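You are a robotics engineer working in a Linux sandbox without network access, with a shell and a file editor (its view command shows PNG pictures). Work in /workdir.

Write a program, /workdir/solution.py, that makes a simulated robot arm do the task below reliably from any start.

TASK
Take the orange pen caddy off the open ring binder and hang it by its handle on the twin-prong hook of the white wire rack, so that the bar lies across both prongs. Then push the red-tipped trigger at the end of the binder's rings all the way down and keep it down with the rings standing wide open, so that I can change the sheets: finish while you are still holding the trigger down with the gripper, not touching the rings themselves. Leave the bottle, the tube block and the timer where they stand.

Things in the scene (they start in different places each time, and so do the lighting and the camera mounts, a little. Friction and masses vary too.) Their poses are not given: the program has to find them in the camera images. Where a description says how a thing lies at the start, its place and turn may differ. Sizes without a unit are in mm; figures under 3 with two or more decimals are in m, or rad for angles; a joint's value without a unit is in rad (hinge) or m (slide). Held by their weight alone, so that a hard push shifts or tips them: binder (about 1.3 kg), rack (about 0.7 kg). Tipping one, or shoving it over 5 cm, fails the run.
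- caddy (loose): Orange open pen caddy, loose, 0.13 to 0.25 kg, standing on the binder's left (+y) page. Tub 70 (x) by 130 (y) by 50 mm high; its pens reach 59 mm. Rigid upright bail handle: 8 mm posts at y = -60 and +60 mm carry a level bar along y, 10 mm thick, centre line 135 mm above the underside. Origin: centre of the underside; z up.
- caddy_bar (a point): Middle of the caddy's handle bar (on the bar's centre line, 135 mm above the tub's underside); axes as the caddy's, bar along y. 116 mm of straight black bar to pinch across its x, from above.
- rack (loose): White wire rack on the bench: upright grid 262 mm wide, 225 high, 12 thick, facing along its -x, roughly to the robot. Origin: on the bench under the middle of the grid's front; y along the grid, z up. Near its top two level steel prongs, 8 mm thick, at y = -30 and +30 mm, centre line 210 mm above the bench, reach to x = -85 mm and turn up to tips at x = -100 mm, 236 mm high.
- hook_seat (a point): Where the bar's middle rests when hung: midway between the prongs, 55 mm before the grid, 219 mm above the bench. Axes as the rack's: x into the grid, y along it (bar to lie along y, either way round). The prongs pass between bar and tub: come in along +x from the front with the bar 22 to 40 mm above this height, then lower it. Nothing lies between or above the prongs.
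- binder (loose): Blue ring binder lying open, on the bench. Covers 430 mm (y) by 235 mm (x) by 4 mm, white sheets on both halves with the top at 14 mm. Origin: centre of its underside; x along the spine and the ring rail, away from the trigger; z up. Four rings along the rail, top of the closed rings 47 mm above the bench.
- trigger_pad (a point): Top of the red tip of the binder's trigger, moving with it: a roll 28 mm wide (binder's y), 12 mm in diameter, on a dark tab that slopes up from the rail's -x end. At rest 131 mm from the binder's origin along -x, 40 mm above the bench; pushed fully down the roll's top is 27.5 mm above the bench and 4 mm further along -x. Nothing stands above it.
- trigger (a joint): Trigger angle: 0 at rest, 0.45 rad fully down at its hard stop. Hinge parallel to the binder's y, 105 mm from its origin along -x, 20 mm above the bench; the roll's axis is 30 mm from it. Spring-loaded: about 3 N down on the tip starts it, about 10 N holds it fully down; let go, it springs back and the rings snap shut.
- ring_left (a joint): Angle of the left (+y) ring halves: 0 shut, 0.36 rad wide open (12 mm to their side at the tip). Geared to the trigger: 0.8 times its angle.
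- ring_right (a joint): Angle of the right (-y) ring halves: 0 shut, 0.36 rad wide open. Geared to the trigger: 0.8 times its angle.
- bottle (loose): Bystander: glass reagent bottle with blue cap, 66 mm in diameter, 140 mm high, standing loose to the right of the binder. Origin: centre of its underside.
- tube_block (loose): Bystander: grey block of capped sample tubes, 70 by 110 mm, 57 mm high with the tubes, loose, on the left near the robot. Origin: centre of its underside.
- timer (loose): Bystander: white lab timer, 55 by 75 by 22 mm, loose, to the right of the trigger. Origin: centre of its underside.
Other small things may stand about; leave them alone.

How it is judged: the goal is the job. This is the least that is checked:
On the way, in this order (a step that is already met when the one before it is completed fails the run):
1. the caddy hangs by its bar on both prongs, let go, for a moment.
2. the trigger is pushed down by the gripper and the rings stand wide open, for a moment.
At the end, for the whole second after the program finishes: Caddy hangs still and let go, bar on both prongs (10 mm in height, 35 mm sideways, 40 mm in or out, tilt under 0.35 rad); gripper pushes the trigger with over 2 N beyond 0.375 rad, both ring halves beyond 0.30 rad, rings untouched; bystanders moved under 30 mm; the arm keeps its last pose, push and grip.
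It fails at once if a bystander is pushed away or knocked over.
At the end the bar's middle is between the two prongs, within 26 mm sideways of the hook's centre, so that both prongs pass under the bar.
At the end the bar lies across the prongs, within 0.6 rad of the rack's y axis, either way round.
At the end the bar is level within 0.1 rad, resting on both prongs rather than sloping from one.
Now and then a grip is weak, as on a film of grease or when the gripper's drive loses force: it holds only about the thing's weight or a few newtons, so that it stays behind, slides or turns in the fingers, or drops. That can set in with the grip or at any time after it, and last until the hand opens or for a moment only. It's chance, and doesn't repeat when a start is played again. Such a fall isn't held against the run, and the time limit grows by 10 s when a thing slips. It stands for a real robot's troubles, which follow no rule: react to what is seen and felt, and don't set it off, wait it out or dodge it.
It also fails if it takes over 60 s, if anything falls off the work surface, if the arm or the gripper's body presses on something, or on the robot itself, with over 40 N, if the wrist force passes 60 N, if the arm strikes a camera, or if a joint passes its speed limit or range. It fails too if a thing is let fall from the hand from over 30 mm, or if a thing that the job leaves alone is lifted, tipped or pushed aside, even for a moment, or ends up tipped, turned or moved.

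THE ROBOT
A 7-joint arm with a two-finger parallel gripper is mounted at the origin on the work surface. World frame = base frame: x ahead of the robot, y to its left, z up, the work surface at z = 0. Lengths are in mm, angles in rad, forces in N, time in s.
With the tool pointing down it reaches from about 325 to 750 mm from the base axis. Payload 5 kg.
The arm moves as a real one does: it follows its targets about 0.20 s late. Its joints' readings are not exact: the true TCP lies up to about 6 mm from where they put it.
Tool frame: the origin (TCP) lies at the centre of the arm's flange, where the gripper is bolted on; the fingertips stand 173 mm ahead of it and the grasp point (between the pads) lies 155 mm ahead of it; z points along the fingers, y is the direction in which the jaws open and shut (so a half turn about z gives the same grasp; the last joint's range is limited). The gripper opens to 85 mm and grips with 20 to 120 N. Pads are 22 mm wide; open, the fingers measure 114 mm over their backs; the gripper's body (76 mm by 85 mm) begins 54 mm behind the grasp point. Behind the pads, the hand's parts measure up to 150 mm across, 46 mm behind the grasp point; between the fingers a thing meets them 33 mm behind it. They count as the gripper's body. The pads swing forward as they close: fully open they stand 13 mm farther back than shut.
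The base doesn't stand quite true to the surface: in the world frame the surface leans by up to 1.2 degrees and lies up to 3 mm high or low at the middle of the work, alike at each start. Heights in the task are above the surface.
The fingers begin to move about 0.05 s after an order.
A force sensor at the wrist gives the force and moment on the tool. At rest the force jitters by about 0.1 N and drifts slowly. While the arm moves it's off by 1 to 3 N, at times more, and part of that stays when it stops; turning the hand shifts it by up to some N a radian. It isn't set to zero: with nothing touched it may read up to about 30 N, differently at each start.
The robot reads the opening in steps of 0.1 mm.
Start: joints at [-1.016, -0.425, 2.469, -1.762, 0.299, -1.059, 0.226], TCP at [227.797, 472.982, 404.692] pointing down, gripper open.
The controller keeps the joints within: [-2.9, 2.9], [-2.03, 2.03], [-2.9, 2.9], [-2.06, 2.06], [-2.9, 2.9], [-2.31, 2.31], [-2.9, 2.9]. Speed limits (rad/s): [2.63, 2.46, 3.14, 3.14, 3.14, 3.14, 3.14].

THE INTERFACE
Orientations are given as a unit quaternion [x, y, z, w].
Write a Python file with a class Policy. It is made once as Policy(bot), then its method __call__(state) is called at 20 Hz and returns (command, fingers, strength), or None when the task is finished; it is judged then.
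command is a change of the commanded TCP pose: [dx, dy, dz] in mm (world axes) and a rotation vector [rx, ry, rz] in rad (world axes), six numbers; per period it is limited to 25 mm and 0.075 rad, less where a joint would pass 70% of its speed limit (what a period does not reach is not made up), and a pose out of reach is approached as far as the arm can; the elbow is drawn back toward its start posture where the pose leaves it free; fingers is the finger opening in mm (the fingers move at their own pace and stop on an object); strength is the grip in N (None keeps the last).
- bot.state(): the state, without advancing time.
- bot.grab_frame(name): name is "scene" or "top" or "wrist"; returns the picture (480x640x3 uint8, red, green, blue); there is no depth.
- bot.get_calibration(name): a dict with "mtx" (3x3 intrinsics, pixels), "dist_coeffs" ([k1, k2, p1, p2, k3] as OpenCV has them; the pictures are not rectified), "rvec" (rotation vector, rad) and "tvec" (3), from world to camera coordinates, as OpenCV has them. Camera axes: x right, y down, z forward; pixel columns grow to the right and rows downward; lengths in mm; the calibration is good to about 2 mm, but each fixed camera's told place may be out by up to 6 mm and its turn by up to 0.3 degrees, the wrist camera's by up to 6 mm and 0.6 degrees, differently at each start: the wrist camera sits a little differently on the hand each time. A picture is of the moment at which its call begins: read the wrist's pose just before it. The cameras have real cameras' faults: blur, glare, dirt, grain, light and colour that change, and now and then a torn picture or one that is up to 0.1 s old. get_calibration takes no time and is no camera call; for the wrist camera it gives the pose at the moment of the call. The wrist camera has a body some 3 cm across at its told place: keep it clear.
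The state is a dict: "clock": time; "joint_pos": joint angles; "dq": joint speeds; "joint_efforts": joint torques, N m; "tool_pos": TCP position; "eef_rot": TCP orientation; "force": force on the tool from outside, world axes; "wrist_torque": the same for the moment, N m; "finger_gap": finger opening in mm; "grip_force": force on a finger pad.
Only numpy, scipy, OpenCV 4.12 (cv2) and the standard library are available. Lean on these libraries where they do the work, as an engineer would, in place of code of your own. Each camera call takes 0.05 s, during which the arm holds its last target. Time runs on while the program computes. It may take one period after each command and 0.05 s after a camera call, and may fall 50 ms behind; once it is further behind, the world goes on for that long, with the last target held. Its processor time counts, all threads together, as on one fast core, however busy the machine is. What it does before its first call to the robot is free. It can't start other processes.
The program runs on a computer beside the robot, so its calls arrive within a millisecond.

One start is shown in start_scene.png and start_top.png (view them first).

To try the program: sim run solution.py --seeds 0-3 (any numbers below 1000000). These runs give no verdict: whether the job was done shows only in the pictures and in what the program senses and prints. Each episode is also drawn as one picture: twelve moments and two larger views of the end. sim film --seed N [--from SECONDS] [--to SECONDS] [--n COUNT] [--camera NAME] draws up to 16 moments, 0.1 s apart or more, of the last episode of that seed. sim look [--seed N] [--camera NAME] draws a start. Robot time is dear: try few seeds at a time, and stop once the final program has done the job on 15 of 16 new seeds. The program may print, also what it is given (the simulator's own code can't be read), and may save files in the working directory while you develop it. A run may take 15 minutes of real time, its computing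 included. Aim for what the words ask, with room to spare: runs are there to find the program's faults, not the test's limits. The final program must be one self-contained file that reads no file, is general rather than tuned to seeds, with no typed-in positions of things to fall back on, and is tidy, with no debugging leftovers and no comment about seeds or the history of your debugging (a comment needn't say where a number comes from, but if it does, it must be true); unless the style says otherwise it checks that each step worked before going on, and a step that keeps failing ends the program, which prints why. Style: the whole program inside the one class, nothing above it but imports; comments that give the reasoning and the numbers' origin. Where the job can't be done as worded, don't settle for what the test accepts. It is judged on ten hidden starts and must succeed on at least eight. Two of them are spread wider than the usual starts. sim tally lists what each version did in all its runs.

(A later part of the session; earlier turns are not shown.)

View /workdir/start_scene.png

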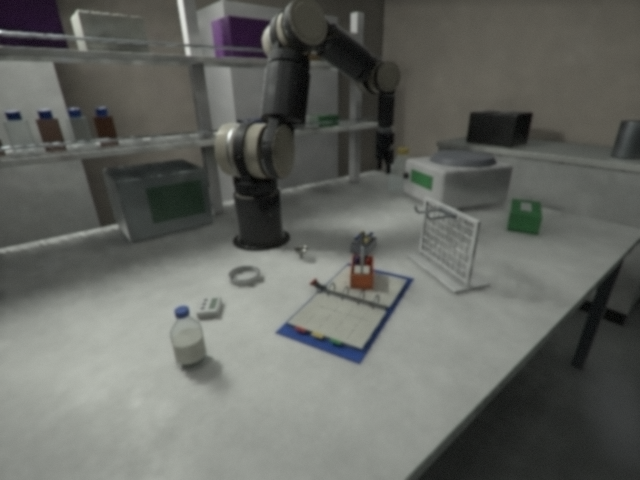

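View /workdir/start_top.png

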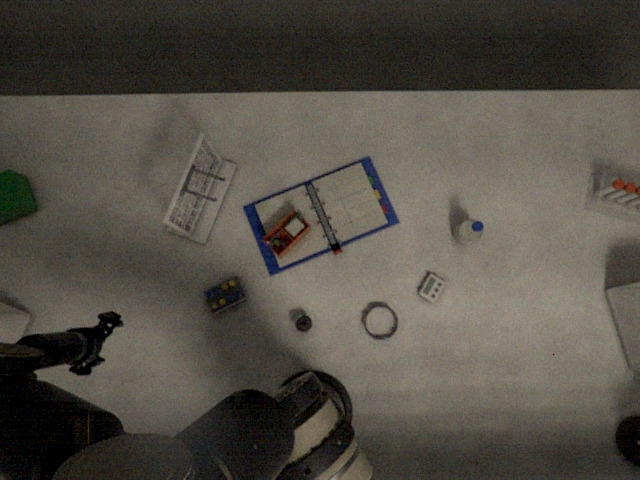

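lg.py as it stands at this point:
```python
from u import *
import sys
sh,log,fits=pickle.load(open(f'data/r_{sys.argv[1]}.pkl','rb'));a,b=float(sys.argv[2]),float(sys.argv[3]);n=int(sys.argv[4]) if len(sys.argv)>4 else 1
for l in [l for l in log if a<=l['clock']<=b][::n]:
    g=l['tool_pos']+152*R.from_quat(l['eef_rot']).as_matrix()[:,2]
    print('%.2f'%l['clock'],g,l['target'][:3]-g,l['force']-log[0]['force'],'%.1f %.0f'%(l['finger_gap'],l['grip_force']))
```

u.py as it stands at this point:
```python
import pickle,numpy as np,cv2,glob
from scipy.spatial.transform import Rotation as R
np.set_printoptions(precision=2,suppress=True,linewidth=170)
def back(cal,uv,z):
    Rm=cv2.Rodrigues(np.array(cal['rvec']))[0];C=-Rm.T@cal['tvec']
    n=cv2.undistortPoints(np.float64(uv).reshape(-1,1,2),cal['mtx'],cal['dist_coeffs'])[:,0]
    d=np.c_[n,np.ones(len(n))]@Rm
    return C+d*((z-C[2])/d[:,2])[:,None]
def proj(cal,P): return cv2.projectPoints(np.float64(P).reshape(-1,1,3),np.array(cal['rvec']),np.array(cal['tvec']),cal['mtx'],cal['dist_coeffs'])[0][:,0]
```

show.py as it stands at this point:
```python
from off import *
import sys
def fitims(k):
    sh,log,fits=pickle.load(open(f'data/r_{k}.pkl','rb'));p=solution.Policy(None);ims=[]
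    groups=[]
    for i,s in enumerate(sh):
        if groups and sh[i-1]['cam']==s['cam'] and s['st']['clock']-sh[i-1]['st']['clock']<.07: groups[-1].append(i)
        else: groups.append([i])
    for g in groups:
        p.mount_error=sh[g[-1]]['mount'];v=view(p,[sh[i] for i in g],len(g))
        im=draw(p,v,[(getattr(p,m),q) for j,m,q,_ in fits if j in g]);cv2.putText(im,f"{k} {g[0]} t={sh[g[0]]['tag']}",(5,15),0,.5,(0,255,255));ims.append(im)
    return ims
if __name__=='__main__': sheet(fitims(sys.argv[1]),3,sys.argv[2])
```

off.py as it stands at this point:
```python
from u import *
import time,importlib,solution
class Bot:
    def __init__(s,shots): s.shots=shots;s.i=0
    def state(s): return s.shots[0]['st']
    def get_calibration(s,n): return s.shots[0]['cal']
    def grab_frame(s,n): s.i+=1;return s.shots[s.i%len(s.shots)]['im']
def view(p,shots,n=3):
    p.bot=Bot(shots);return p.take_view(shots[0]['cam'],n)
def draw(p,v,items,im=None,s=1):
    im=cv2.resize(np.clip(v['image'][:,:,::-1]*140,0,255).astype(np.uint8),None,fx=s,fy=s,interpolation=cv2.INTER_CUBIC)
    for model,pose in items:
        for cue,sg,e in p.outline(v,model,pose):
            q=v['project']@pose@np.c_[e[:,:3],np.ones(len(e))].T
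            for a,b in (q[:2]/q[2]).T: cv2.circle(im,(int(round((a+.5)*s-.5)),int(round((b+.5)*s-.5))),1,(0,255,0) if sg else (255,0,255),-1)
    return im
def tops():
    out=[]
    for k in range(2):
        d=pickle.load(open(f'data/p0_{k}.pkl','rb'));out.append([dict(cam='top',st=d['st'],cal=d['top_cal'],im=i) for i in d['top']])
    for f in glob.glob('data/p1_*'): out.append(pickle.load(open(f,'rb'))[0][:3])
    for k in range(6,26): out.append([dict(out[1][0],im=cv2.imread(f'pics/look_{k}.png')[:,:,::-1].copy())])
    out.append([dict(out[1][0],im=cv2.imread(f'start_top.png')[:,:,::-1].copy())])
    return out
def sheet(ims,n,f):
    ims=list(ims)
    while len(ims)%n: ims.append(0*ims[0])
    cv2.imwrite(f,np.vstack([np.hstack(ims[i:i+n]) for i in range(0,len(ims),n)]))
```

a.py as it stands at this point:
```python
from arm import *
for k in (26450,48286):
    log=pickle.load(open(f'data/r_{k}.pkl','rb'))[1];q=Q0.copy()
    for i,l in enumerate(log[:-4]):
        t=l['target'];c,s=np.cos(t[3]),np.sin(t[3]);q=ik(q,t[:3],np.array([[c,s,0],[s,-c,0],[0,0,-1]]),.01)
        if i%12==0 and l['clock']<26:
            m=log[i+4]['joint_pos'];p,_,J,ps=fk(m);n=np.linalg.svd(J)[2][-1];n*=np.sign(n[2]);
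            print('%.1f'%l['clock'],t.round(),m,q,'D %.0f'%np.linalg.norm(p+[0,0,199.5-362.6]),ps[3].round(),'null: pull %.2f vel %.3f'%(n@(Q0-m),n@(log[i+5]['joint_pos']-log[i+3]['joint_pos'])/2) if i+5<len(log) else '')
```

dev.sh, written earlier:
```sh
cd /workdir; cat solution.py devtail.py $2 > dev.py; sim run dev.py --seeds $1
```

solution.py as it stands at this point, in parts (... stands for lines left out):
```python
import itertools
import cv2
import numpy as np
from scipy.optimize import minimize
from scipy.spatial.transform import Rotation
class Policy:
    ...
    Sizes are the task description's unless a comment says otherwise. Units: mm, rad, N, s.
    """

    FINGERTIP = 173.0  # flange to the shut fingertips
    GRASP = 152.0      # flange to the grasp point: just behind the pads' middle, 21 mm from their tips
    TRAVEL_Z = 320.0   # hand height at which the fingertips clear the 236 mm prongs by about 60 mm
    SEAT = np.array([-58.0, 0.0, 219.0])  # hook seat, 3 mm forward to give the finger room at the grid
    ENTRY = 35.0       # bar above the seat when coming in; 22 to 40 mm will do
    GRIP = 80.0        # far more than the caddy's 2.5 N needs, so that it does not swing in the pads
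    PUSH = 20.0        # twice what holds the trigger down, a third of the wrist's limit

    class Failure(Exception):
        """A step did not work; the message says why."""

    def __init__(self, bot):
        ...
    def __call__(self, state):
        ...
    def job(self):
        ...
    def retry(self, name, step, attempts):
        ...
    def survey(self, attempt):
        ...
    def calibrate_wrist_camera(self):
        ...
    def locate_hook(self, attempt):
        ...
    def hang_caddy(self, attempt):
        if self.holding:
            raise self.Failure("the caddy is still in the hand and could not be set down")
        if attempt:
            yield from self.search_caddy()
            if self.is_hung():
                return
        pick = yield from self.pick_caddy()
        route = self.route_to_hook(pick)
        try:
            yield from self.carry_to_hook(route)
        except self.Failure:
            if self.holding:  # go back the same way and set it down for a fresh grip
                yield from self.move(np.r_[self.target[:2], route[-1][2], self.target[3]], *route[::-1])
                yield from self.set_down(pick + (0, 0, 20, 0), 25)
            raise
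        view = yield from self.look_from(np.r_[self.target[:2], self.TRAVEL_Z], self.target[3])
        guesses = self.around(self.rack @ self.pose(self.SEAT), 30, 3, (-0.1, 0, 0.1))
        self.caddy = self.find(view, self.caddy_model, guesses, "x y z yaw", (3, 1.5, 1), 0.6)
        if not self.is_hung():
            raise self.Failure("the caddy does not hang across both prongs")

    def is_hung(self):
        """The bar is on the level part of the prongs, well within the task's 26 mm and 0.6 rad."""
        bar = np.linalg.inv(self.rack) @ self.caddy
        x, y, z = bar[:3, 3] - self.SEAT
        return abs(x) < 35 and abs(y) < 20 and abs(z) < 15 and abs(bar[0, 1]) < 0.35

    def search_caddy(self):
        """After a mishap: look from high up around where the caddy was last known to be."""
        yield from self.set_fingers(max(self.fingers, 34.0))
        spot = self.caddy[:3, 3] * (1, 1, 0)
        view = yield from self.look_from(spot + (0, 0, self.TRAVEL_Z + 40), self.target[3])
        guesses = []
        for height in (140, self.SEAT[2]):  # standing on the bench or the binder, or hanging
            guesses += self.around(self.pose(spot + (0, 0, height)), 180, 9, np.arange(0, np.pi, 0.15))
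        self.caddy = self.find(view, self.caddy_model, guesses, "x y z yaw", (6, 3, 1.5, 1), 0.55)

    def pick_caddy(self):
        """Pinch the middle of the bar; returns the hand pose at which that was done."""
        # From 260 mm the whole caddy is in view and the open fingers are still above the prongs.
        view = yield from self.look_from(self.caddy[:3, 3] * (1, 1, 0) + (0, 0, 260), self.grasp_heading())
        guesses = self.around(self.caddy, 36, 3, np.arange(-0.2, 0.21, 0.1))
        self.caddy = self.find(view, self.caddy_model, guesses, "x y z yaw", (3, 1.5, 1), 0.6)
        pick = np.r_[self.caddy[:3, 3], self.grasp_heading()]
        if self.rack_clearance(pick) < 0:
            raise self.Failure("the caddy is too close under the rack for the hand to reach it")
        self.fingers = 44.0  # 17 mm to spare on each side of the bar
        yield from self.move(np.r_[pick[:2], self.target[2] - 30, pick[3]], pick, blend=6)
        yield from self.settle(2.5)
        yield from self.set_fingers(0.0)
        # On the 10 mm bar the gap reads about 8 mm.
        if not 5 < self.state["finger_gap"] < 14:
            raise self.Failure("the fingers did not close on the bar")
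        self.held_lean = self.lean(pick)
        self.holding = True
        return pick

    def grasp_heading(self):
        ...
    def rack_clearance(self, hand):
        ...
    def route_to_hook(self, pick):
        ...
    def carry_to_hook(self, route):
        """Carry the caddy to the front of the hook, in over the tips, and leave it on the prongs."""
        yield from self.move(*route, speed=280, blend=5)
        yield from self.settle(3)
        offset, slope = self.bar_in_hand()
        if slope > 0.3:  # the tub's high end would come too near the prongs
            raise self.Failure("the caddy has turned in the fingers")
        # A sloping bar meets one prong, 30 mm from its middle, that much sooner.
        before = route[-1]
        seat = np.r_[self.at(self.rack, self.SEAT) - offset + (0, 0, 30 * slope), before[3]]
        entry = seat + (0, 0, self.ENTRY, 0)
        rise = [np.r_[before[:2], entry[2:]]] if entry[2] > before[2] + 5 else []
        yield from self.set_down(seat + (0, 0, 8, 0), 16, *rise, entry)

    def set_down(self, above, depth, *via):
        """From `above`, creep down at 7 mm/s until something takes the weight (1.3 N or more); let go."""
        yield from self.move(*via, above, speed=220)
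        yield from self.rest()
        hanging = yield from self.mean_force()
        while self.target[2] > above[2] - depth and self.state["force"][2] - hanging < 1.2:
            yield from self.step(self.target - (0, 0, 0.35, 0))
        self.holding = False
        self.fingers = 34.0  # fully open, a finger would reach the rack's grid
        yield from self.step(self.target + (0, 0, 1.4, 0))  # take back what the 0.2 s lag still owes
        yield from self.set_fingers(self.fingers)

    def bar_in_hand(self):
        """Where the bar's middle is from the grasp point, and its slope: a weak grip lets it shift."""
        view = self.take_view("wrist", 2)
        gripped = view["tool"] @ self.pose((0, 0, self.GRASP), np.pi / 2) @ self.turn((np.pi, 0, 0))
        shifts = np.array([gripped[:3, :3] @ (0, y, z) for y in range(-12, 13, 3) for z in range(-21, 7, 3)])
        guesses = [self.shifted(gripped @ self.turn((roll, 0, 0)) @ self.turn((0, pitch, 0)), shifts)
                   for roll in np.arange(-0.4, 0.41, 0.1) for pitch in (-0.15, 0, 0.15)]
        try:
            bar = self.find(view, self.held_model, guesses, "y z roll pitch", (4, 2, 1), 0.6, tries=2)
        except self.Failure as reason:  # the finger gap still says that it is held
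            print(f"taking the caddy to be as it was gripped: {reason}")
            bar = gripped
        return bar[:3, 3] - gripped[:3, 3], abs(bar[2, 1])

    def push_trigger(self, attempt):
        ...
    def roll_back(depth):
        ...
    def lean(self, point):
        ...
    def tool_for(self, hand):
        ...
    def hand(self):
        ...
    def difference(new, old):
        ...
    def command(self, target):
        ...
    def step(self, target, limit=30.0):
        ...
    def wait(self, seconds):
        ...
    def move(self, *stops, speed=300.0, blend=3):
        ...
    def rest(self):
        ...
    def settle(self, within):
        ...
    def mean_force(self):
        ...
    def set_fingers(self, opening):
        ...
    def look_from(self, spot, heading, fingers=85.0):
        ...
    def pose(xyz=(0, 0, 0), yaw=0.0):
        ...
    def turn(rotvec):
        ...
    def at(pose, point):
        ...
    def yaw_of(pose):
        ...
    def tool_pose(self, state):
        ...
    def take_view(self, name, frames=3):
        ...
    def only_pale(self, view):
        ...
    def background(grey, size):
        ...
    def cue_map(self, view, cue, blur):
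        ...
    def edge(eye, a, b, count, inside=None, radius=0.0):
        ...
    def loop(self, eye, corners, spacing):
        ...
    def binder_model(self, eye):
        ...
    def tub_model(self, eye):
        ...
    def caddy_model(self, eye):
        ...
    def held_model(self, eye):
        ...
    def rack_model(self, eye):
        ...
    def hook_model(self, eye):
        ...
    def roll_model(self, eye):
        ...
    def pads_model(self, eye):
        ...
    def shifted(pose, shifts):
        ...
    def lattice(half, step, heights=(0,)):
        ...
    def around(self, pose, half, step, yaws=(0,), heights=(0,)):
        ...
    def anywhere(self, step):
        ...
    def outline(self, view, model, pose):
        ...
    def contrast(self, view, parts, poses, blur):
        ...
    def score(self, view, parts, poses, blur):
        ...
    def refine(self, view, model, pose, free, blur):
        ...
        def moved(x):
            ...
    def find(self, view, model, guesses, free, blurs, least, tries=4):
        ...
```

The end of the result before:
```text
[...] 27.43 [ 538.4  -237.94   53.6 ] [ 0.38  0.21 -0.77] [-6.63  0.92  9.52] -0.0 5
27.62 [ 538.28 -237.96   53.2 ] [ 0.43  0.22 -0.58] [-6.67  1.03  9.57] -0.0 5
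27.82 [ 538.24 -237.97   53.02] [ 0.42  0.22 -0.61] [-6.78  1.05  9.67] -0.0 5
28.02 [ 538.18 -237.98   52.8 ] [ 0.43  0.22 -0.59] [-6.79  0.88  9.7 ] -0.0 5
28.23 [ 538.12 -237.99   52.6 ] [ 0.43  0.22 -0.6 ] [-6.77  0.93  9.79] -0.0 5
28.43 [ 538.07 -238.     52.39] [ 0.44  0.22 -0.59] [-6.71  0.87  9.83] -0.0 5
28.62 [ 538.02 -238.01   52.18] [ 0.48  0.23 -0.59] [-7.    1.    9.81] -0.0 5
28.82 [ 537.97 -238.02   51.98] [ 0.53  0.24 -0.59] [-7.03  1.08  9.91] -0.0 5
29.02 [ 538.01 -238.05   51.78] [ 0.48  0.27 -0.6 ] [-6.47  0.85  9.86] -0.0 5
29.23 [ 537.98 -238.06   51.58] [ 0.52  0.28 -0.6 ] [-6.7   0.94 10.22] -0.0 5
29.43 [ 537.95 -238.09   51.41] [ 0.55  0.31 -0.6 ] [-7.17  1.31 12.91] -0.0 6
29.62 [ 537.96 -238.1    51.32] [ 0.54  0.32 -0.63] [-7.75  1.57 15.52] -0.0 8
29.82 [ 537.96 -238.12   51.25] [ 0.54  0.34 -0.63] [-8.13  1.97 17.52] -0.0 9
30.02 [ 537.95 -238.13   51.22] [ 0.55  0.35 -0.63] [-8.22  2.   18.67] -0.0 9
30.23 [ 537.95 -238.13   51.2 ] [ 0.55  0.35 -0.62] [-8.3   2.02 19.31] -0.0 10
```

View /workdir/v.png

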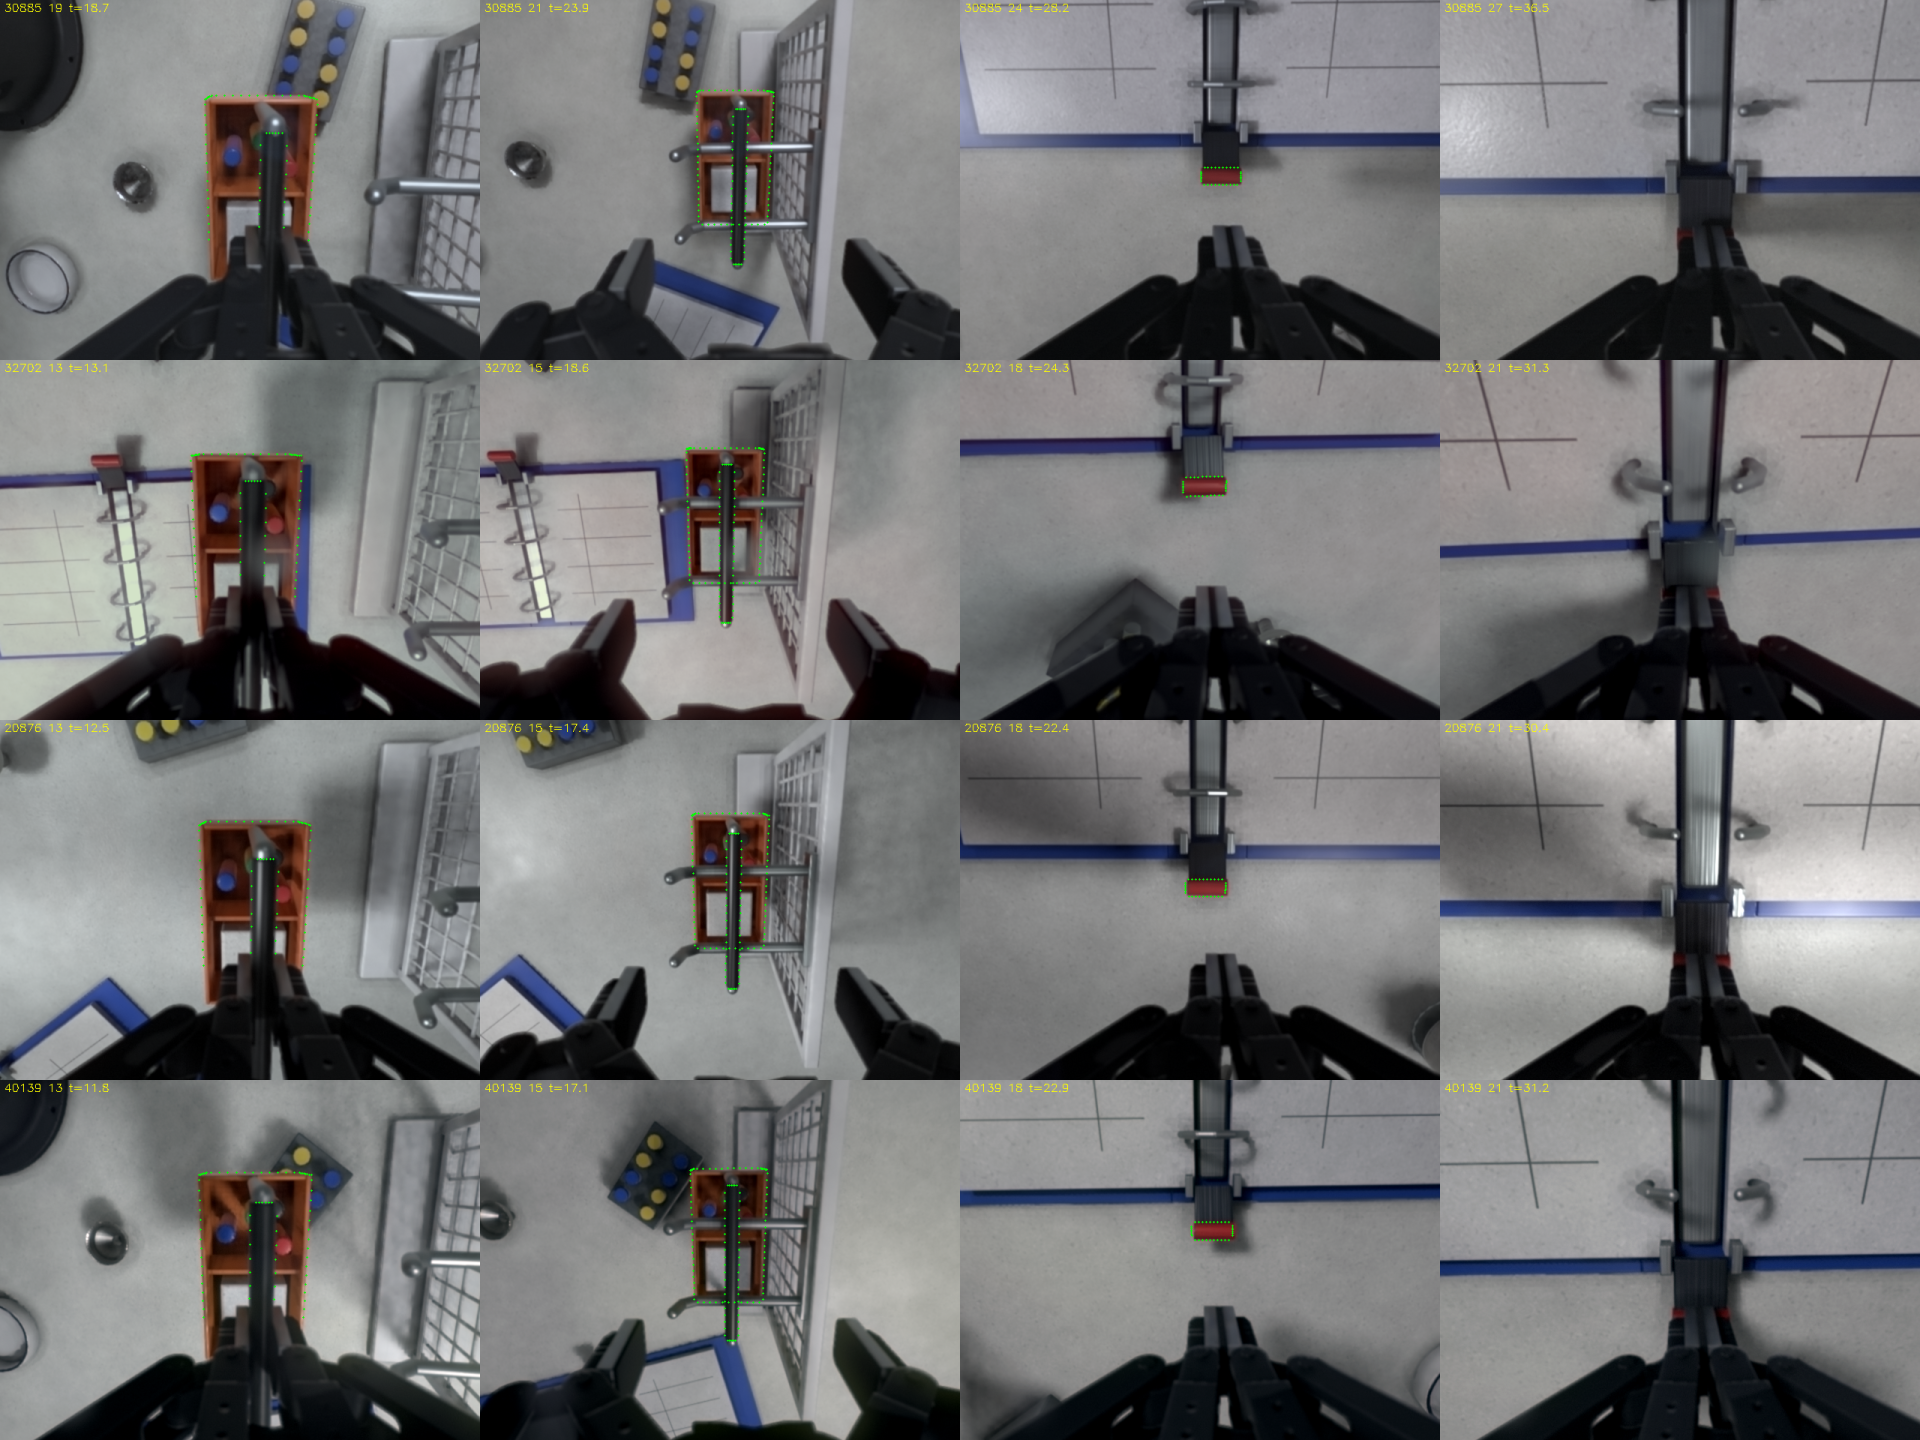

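```bash
cd /workdir; python3 lg.py 32702 12.6 17.2 2; python3 - <<'E'
from u import *
for f in glob.glob('data/r_*'):
    log=pickle.load(open(f,'rb'))[1];h=[l for l in log if l['holding']]
    print(f,'%.1f s'%(h[-1]['clock']-h[0]['clock']),min(l['grip_force'] for l in h[:-1]))
E
```

```text
12.61 [534.98 127.42 255.53] [-3.85  3.33 -0.53] [-1.58 -0.47 -1.96] 7.4 78
12.71 [532.89 129.51 255.45] [-2.13  1.56 -0.45] [-0.89 -0.42 -2.22] 7.4 78
12.81 [531.91 130.26 255.59] [-1.15  0.81 -0.59] [-1.17 -0.3  -1.85] 8.3 41
12.91 [531.25 130.86 255.57] [-0.5   0.21 -0.57] [-1.3  -0.41 -1.71] 9.3 15
13.01 [531.11 130.89 255.65] [-0.35  0.18 -0.65] [-1.34 -0.52 -1.6 ] 7.1 78
13.11 [531.02 130.94 255.52] [-0.26  0.12  0.19] [-1.32 -0.67 -1.65] 7.1 78
13.36 [530.77 131.32 254.95] [-0.01 -0.25  4.44] [-1.37 -0.74 -2.01] 7.1 78
13.46 [530.77 131.13 255.35] [1.72 3.94 6.43] [-1.18 -0.35 -2.09] 7.1 78
13.56 [530.64 130.36 257.64] [ 6.48 15.42  4.14] [-1.91 -1.21 -2.42] 7.1 78
13.66 [532.76 134.34 261.62] [11.08 26.95  0.17] [-1.63 -1.54 -1.95] 7.1 78
13.76 [536.74 143.86 264.33] [15.06 35.82 -2.55] [-1.94 -1.18 -2.12] 7.1 78
13.86 [542.39 157.43 264.41] [17.78 41.6  -2.63] [-1.28 -0.74 -1.97] 7.1 78
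13.96 [549.38 173.92 263.29] [18.76 43.51 -1.5 ] [-1.62 -0.41 -1.98] 7.1 78
14.06 [557.14 192.17 262.16] [17.71 40.77 -0.38] [-1.29 -0.21 -1.4 ] 7.1 78
14.16 [564.84 210.3  261.21] [14.65 33.35 -0.35] [-0.82 -0.26 -2.26] 7.1 78
14.26 [571.64 226.29 260.16] [ 9.57 21.36 -5.38] [-1.33 -0.6  -1.57] 7.1 78
14.36 [576.85 238.29 257.95] [  4.37   9.36 -11.91] [-0.2   0.39 -1.27] 7.1 78
14.46 [579.04 244.09 252.9 ] [  2.18   3.56 -14.71] [-1.58 -0.2  -1.36] 7.1 78
14.56 [580.41 246.57 247.48] [  0.81   1.08 -12.7 ] [-1.49 -0.31 -1.79] 7.1 78
14.66 [581.04 247.39 242.71] [ 0.18  0.27 -7.92] [-1.22 -0.6  -1.87] 7.1 78
14.76 [581.19 247.48 239.04] [ 0.03  0.17 -4.25] [-1.37 -1.12 -1.98] 7.1 78
14.86 [581.33 247.61 236.94] [-0.11  0.05 -2.16] [-1.17 -0.79 -1.87] 7.1 78
14.96 [581.34 247.75 235.86] [-0.12 -0.09 -1.08] [-1.16 -0.74 -1.79] 7.1 78
15.06 [581.3  247.85 235.46] [-0.08 -0.2  -0.67] [-1.24 -0.64 -1.71] 7.1 78
15.16 [581.31 247.86 235.37] [-0.09 -0.21 -0.59] [-1.3  -0.54 -1.79] 7.1 78
15.26 [581.33 247.81 235.32] [-0.11 -0.15 -1.23] [-1.39 -0.61 -1.85] 7.1 78
15.36 [581.33 247.75 235.11] [-0.11 -0.1  -1.73] [-1.23 -0.59 -1.77] 7.1 78
15.46 [581.33 247.75 234.56] [-0.11 -0.1  -1.88] [-1.09 -0.49 -1.52] 7.1 78
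15.56 [581.27 247.72 233.81] [-0.05 -0.07 -1.83] [-1.46 -0.55 -1.58] 7.1 78
15.66 [581.26 247.71 233.05] [-0.04 -0.05 -1.77] [-1.3  -0.55 -1.86] 7.1 78
15.76 [581.26 247.7  232.35] [-0.04 -0.04 -1.77] [-1.33 -0.61 -2.24] 7.1 78
15.86 [581.27 247.7  231.69] [-0.05 -0.05 -1.8 ] [-1.34 -0.34 -1.84] 7.1 78
15.96 [581.28 247.71 231.03] [-0.06 -0.06 -1.84] [-1.47 -0.78 -1.65] 7.1 78
16.06 [581.28 247.71 230.34] [-0.06 -0.06 -1.85] [-1.48 -0.6  -1.67] 7.1 78
16.16 [581.27 247.72 229.63] [-0.05 -0.06 -1.84] [-1.53 -0.54 -1.64] 7.1 78
16.26 [581.27 247.71 228.91] [-0.05 -0.06 -1.83] [-1.09 -0.46 -1.87] 7.1 78
16.36 [581.27 247.71 228.21] [-0.05 -0.06 -1.83] [-1.34 -0.33 -1.83] 7.1 78
16.46 [581.28 247.71 227.51] [-0.06 -0.06 -1.83] [-1.51 -0.51 -1.95] 7.1 78
16.56 [581.27 247.71 226.82] [-0.05 -0.06 -1.84] [-1.43 -0.52 -1.89] 7.1 78
16.66 [581.28 247.71 226.12] [-0.06 -0.06 -1.84] [-1.33 -0.8  -1.49] 7.1 78
16.76 [581.28 247.71 225.43] [-0.06 -0.06 -0.1 ] [-1.36 -0.82 -0.5 ] 7.1 78
16.86 [581.34 247.71 224.86] [-0.12 -0.05  0.47] [-1.11 -0.76  0.36] 13.0 0
16.96 [581.39 247.67 224.86] [-0.17 -0.01  0.47] [-1.25 -0.9   0.55] 27.8 0
17.06 [581.5  247.66 225.09] [-0.28 -0.01  0.24] [-1.11 -0.51  0.44] 34.0 0
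17.16 [581.31 247.58 225.26] [-0.09  0.08  4.14] [-1.28 -0.58  0.31] 34.0 0
data/r_26450.pkl 6.7 s 77.80152082443237
data/r_73167.pkl 6.1 s 77.92696595191956
data/r_30885.pkl 6.6 s 77.92115807533264
data/r_20876.pkl 6.0 s 77.97679781913757
data/r_42421.pkl 6.1 s 77.93977975845337
data/r_60066.pkl 6.2 s 77.88766264915466
data/r_40139.pkl 6.5 s 77.89449334144592
data/r_32702.pkl 6.7 s 14.788844883441925
data/r_48286.pkl 8.2 s 77.73849248886108
```

```bash
cd /workdir; python3 - <<'E'
s=open('solution.py').read()
def rep(a,b):
    global s
    assert s.count(a)==1,(s.count(a),a); s=s.replace(a,b)
def span(a,b,new):
    global s
    i=s.index(a);j=s.index(b,i);s=s[:i]+new+s[j:]
rep("ENTRY = 35.0       # bar above the seat when coming in; 22 to 40 mm will do","ENTRY = 37.0       # bar above the seat when coming in: 22 to 40 mm will do, high in case it slides")
rep("GRIP = 80.0  ","GRIP = 50.0  ")
rep('''        yield from self.move(np.r_[pick[:2], self.target[2] - 30, pick[3]], pick, blend=6)
        yield from self.settle(2.5)
        yield from self.set_fingers(0.0)
        # On the 10 mm bar the gap reads about 8 mm.
''','''        yield from self.move(np.r_[pick[:2], self.target[2] - 30, pick[3]], pick - (0, 0, 2, 0), blend=6)
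        yield from self.settle(2.5)
        # The pads swing forward as they squeeze: rise a little meanwhile, or they press the caddy down.
        self.fingers = 0.0
        for _ in range(9):
            yield from self.step(self.target + (0, 0, 0.5, 0), limit=45)
        # On the 10 mm bar the gap reads 7 to 9 mm.
''')
span("        offset, slope = self.bar_in_hand()","    def set_down",'''        before, seat = route[-1], self.seat_for_grip()
        entry = seat + (0, 0, self.ENTRY, 0)
        rise = [np.r_[before[:2], entry[2:]]] if entry[2] > before[2] + 5 else []
        yield from self.move(*rise, entry, speed=220)
        yield from self.rest()
        yield from self.set_down(self.seat_for_grip() + (0, 0, 8, 0), 16)

''')
rep("def set_down(self, above, depth, *via):","def set_down(self, above, depth):")
rep("yield from self.move(*via, above, speed=220)","yield from self.move(above)")
rep('''    def bar_in_hand(self):
        """Where the bar's middle is from the grasp point, and its slope: a weak grip lets it shift."""''','''    def seat_for_grip(self):
        """The hand pose that seats the bar as it now lies in the fingers; a weak grip lets it shift."""''')
rep('''        return bar[:3, 3] - gripped[:3, 3], abs(bar[2, 1])
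''','''        slope = abs(bar[2, 1])
        if slope > 0.3:  # the tub's high end would come too near the prongs
            raise self.Failure("the caddy has turned in the fingers")
        # A sloping bar meets one prong, 30 mm from its middle, that much sooner.
        seat = self.at(self.rack, self.SEAT) - (bar - gripped)[:3, 3] + (0, 0, 30 * slope)
        return np.r_[seat, self.target[3]]
''')
rep('''            yield from self.search_caddy()
            if self.is_hung():
                return
''','''            yield from self.search_caddy(attempt)
            if self.is_hung():
                return
            if np.linalg.norm((self.caddy - self.rack)[:2, 3]) < 200:  # it may have knocked the rack
                yield from self.locate_hook(0)
''')
span("    def search_caddy","    def pick_caddy",'''    def search_caddy(self, attempt):
        """After a mishap: look from high up around where the caddy was last known to be."""
        yield from self.set_fingers(max(self.fingers, 34.0))
        spot = self.caddy[:3, 3] * (1, 1, 0)
        view = yield from self.look_from(spot + (0, 0, self.TRAVEL_Z + 30 * attempt), self.target[3])
        guesses = []
        for height in (140, self.SEAT[2]):  # standing on the bench or the binder, or hanging
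            guesses += self.around(self.pose(spot + (0, 0, height)), 180, 9, np.arange(0, np.pi, 0.15))
        try:
            self.caddy = self.find(view, self.caddy_model, guesses, "x y z yaw", (6, 3, 1.5, 1), 0.55)
        except self.Failure:
            raise self.Failure("no upright caddy is to be seen; it may have fallen over") from None

''')
open('solution.py','w').write(s)
E
mk(){ cat > inj_$1.py <<E
    # development only: let the caddy go once, to exercise the recovery
    t0=None;done=False;n=0
    def inject(s,st,r):
        if s.holding and s.t0 is None: s.t0=st['clock']
        x=s.at(np.linalg.inv(s.rack),s.hand()[:3]) if s.holding else None
        if not s.done and s.holding and ($2): s.done=True;s.n=7;print('INJECT',st['clock'],x)
        if s.n: s.n-=1;return r[0],13.0,r[2]
        return r
E
}
mk lift "st['clock']-s.t0>0.5"; mk mid "st['clock']-s.t0>1.5"; mk hook "x[0]>-80 and abs(x[1])<20"
cat > inj_turn.py <<'E'
    first=True
    def seat_for_grip(s):
        if s.first: s.first=False;raise s.Failure('INJECT turned')
        return super().seat_for_grip()
E
bash dev.sh 10 inj_lift.py; bash dev.sh 11 inj_mid.py; bash dev.sh 12 inj_hook.py; bash dev.sh 13 inj_turn.py
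```

```text
seed 10: ran (38.05 s, 1.25 s of it while the program computed)
  peaks (forces smoothed over 0.04 s; joint_speed as a share of its limit): {'wrist_N': 19.43, 'joint_speed': 0.54}
  printed:
    key 67483
    0.0 binder [568.  -61.1   0. ] -0.00 [0. 0.] seen 0.98 
    0.0 tub [570.   49.4 149. ] 0.32 [0. 0.] seen 1.00 
    0.0 rack [492.1 321.7   0. ] 0.93 [0. 0.] seen 0.84 
    0.0 pads [222.8 471.3 402.8] 1.12 [-0.  0.] seen 1.00 [ 3.66  3.72 -1.79]
    3.9 hook [499.  320.4  -0.2] 0.96 [0. 0.] seen 0.93 
    6.4 caddy [564.6  46.1 151.2] 0.34 [0. 0.] seen 0.95 [-186.91 -211.17  151.38]
    INJECT 9.1417 [-186.57 -211.26  198.47]
    hanging the caddy, attempt 1: the caddy slipped out of the fingers
    9.6 released [-188.02 -173.72  255.41] [ 0.43 -0.64  0.08]
    12.0 caddy [570.6  55.7 147.4] 0.36 [0. 0.] seen 0.98 [-175.67 -210.63  147.54]
    14.2 caddy [570.   57.3 151. ] 0.36 [0. 0.] seen 0.96 [-174.69 -209.22  151.17]
    18.9 held [391.6 170.  258.9] 0.96 [-0.05  0.02] seen 1.00 [  2.1   -0.   149.67]
    20.5 held [465.5 273.5 257.2] 0.96 [ 0.   -0.01] seen 0.97 [  2.05   0.   151.  ]
    23.4 released [-57.91  -2.06 217.53] [ 0.17 -1.28  0.09]
    25.1 caddy [465.9 271.6 220.1] 0.96 [0. 0.] seen 0.86 [-58.97  -0.94 220.29]
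    30.2 roll [431.8 -62.3  34. ] -0.00 [0. 0.] seen 1.00 
    Done: the caddy hangs on the rack and the trigger is held down.
    end F [-1.46 -1.41 19.7 ] z 198.1 max|q| [2.39 0.89 2.67 2.04 0.78 1.36 1.79]
    lowest elbow z 579 lean 0.21
seed 10 drawn, picture: /workdir/pics/film_16_10.png
1 run
seed 11: ran (42.51 s, 1.11 s of it while the program computed)
  peaks (forces smoothed over 0.04 s; joint_speed as a share of its limit): {'wrist_N': 23.02, 'joint_speed': 0.54}
  printed:
    key 24896
    0.0 binder [ 661.4 -209.     0. ] -0.41 [0. 0.] seen 0.96 
    0.0 tub [691.1 -80.1 149. ] -0.80 [0. 0.] seen 1.00 
    0.0 rack [534.1 284.8   0. ] 1.04 [0. 0.] seen 0.76 
    0.0 pads [227.2 467.9 403.9] 1.12 [-0.  0.] seen 0.95 [ 4.81 -1.7  -0.64]
    4.1 hook [540.5 280.7  -0.1] 1.02 [0. 0.] seen 0.84 
    8.0 caddy [691.  -84.6 151.4] -0.79 [0. 0.] seen 0.89 [-233.13 -319.    151.49]
    INJECT 11.7083 [-219.86 -228.24  256.83]
    hanging the caddy, attempt 1: the caddy slipped out of the fingers
    12.2 released [-204.05 -127.02  257.67] [ 0.75  0.08 -0.2 ]
    14.6 caddy [567.1  29.7 137.6] -0.03 [0. 0.] seen 0.91 [-200.24 -153.73  137.7 ]
    16.8 caddy [566.8  29.6 139.1] -0.03 [0. 0.] seen 0.92 [-200.53 -153.46  139.21]
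    21.4 held [443.7 122.1 254.1] 1.02 [ 0.   -0.01] seen 0.97 [  0.69  -0.   153.22]
    23.0 held [510.4 231.6 258.4] 1.02 [ 0.01 -0.01] seen 0.96 [  0.57  -0.   153.17]
    25.8 released [-57.92  -0.59 220.06] [ 0.73  0.58 -0.22]
    27.5 caddy [511.1 231.1 220.2] 1.02 [0. 0.] seen 0.87 [-57.65  -0.79 220.23]
    33.2 roll [ 540.4 -160.6   34. ] -0.41 [0. 0.] seen 1.00 
    Done: the caddy hangs on the rack and the trigger is held down.
    end F [-7.75  6.41 20.71] z 202.7 max|q| [2.67 0.99 2.8  1.99 0.65 1.56 1.96]
    lowest elbow z 548 lean 0.00
seed 11 drawn, picture: /workdir/pics/film_17_11.png
1 run
seed 12: ran (36.5 s, 1.6 s of it while the program computed)
  peaks (forces smoothed over 0.04 s; joint_speed as a share of its limit): {'wrist_N': 25.86, 'joint_speed': 0.47}
  printed:
    key 51773
    0.0 binder [ 654.1 -143.8    0. ] -0.58 [0. 0.] seen 0.98 
    0.0 tub [707.1 -44.7 149. ] -0.99 [0. 0.] seen 1.00 
    0.0 rack [654.9 289.5   0. ] 1.05 [0. 0.] seen 0.75 
    0.0 pads [228.2 474.8 408.8] 1.12 [-0.  0.] seen 0.98 [-1.84  0.32  4.28]
    4.9 hook [652.6 280.9   0.4] 1.04 [0. 0.] seen 0.93 
    9.0 caddy [701.2 -49.6 154.9] -0.97 [0. 0.] seen 0.95 [-260.09 -209.56  154.45]
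    14.5 held [558.3 121.4 255.5] 1.04 [ 0. -0.] seen 0.96 [  0.89  -0.   153.28]
    INJECT 15.5083 [-73.8    0.18 254.44]
    hanging the caddy, attempt 1: the caddy slipped out of the fingers
    16.0 released [-58.26  -1.81 260.35] [ 0.07 -0.24  0.33]
    18.1 caddy [621.9 227.9 222.2] 1.00 [0. 0.] seen 0.52 [-61.16  -0.42 221.81]
    hanging the caddy, attempt 2: no upright caddy is to be seen; it may have fallen over
    19.9 caddy [621.8 227.7 223.1] 0.99 [0. 0.] seen 0.75 [-61.42  -0.45 222.71]
    26.5 roll [539.6 -77.8  34. ] -0.58 [0. 0.] seen 0.81 
    Done: the caddy hangs on the rack and the trigger is held down.
    end F [-6.34  7.59 20.75] z 202.3 max|q| [2.63 0.99 2.82 1.84 0.65 1.66 2.08]
    lowest elbow z 548 lean 0.00
seed 12 drawn, picture: /workdir/pics/film_18_12.png
1 run
seed 13: ran (49.73 s, 1.27 s of it while the program computed)
  peaks (forces smoothed over 0.04 s; joint_speed as a share of its limit): {'wrist_N': 19.59, 'joint_speed': 0.56}
  printed:
    key 32835
    0.0 binder [641.4 -28.    0. ] -0.01 [0. 0.] seen 0.96 
    0.0 tub [612.9 104.2 149. ] -0.54 [0. 0.] seen 1.00 
    0.0 rack [549.9 304.1   0. ] 1.17 [0. 0.] seen 0.82 
    0.0 pads [230.4 471.5 408.2] 1.12 [-0.  0.] seen 0.98 [ 0.23 -3.08  3.61]
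    4.5 hook [546.6 304.4   0.6] 1.17 [0. 0.] seen 0.94 
    7.9 caddy [603.9  96.9 151.2] -0.52 [0. 0.] seen 0.96 [-168.88 -133.57  150.66]
    20.6 released [-168.8  -133.6   149.43] [-2.04  1.18  9.57]
    hanging the caddy, attempt 1: INJECT turned
    23.1 caddy [605.   96.7 150.4] 2.62 [0. 0.] seen 0.97 [-168.6  -134.64  149.8 ]
    24.9 caddy [604.5  97.  151.2] 2.62 [0. 0.] seen 0.95 [-168.56 -134.08  150.64]
    30.4 held [474.9 133.5 256.7] 1.17 [0.01 0.  ] seen 0.99 [  0.01  -0.02 151.93]
    31.9 held [524.4 251.1 255.9] 1.17 [0.02 0.  ] seen 0.96 [ -0.21  -0.01 154.7 ]
    35.2 released [-57.93   0.18 217.55] [ 1.09 -0.99 -0.64]
    36.9 caddy [523.3 251.  221.4] 1.17 [0. 0.] seen 0.86 [-58.27   0.64 220.8 ]
    42.2 roll [499.6 -31.7  34. ] -0.01 [0. 0.] seen 0.81 
    Done: the caddy hangs on the rack and the trigger is held down.
    end F [-2.01  2.33 19.3 ] z 201.8 max|q| [2.3  0.87 2.81 1.94 0.81 1.45 2.1 ]
    lowest elbow z 587 lean 0.04
seed 13 drawn, picture: /workdir/pics/film_19_13.png
1 run
```

```bash
cd /workdir; python3 - <<'E'
from show import *
a=fitims(51773);sheet(a[4:],3,'v.png')
E
sim film --seed 12 --from 34 --to 36.4 --n 8 --camera scene
```

View /workdir/v.png

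```text
picture: /workdir/pics/part_0_12.png
```

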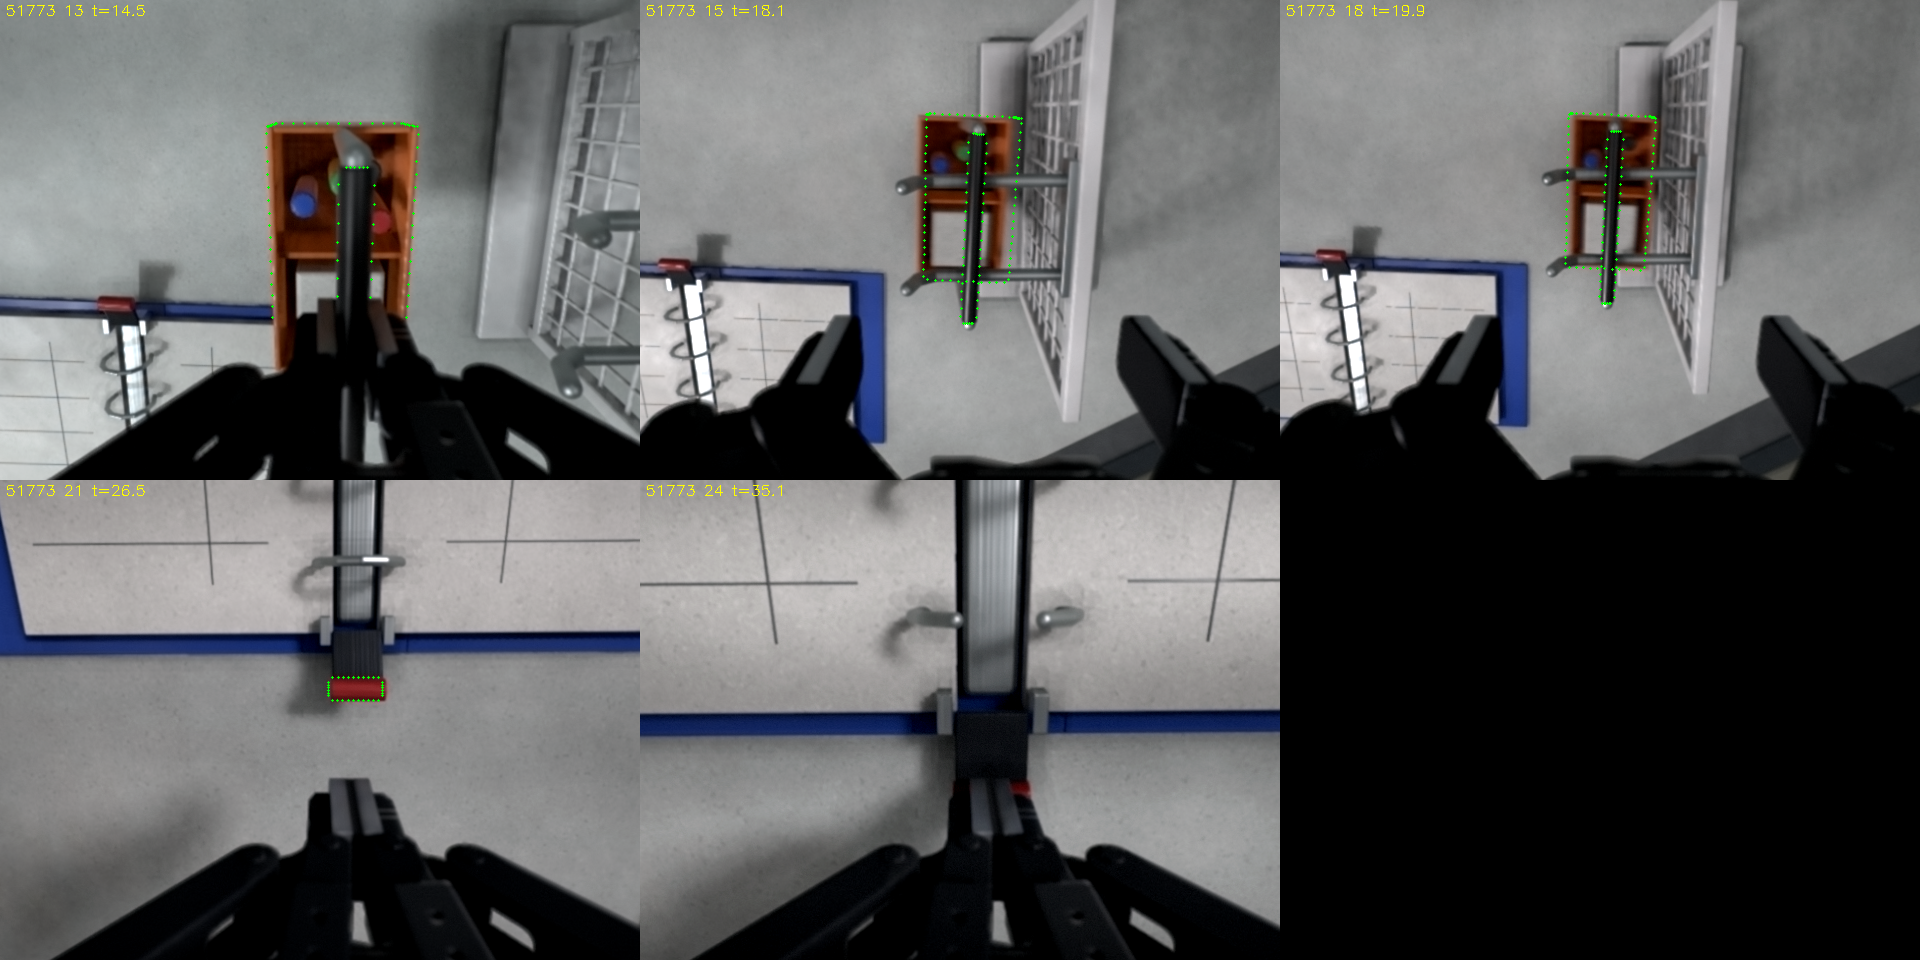

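View /workdir/pics/part_0_12.png

```bash
cd /workdir; python3 - <<'E'
s=open('solution.py').read()
def rep(a,b):
    global s
    assert s.count(a)==1,(s.count(a),a); s=s.replace(a,b)
rep('''"x y z yaw", (6, 3, 1.5, 1), 0.55)''','''"x y z pitch yaw", (6, 3, 1.5, 1), 0.55)''')
rep('''        self.caddy = self.find(view, self.caddy_model, guesses, "x y z yaw", (3, 1.5, 1), 0.6)
        if not self.is_hung''','''        self.caddy = self.find(view, self.caddy_model, guesses, "x y z pitch yaw", (3, 1.5, 1), 0.6)  # it may swing
        if not self.is_hung''')
open('solution.py','w').write(s)
E
cat > a.py <<'E'
from off import *
p=solution.Policy(None)
for f in sorted(glob.glob('data/r_*')):
    sh,log,fits=pickle.load(open(f,'rb'))
    for j,m,q,sn in fits:
        if m=='caddy_model' and q[2,3]>200 and sn>.45:
            p.mount_error=sh[j]['mount'];v=view(p,sh[j-2:j+1]);q2=p.find(v,p.caddy_model,p.around(q,12,3,(-.1,0,.1)),'x y z pitch yaw',(3,1.5,1),0)
            print(f,q[:3,3],q2[:3,3],q2[2,:2],'%.2f %.2f'%(sn,(p.contrast(v,p.outline(v,p.caddy_model,q2),q2[None],1)>.02).mean()))
E
python3 a.py
```

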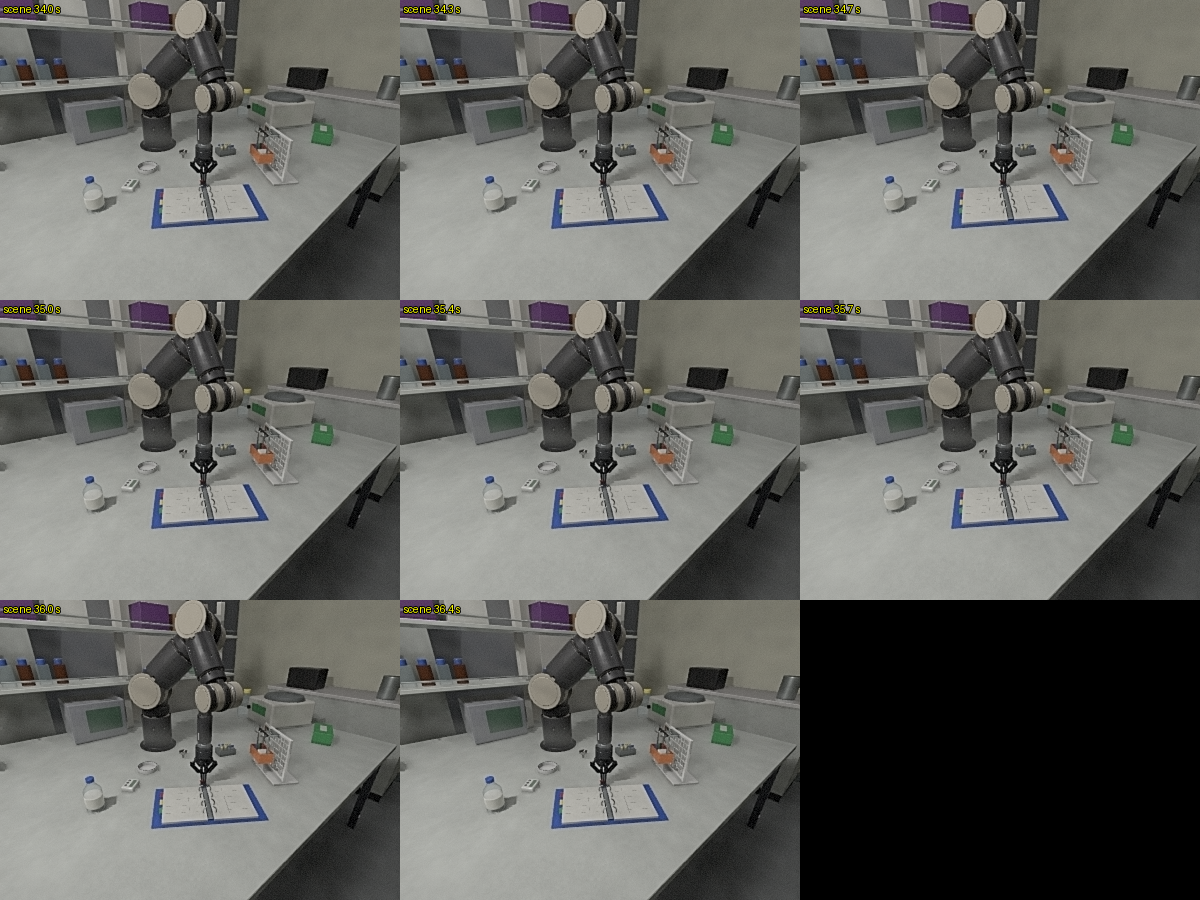

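```text
data/r_20876.pkl [534.27 309.45 221.76] [534.51 309.41 221.52] [-0. -0.] 0.84 0.85
data/r_24896.pkl [511.06 231.09 220.16] [510.89 231.22 220.51] [-0. -0.] 0.87 0.87
data/r_30885.pkl [416.58 221.59 221.25] [416.6  221.62 221.38] [-0. -0.] 0.86 0.86
data/r_32702.pkl [579.47 247.45 221.92] [579.76 247.39 220.95] [-0.01 -0.  ] 0.86 0.86
data/r_32835.pkl [523.3  250.97 221.38] [523.34 251.06 220.98] [-0.01 -0.  ] 0.86 0.86
data/r_40139.pkl [432.24 248.92 220.  ] [432.31 248.92 219.82] [-0. -0.] 0.83 0.83
data/r_42421.pkl [480.05 288.81 227.45] [479.97 288.89 227.74] [-0. -0.] 0.86 0.86
data/r_51773.pkl [621.92 227.94 222.24] [621.68 228.23 222.9 ] [-0.07 -0.  ] 0.52 0.84
data/r_51773.pkl [621.81 227.7  223.13] [621.68 227.56 223.39] [ 0.03 -0.  ] 0.75 0.89
data/r_60066.pkl [534.17 382.3  220.79] [534.28 382.4  220.61] [-0.02  0.  ] 0.86 0.86
data/r_67483.pkl [465.91 271.57 220.14] [466.1  271.81 220.07] [-0.01 -0.  ] 0.86 0.86
```

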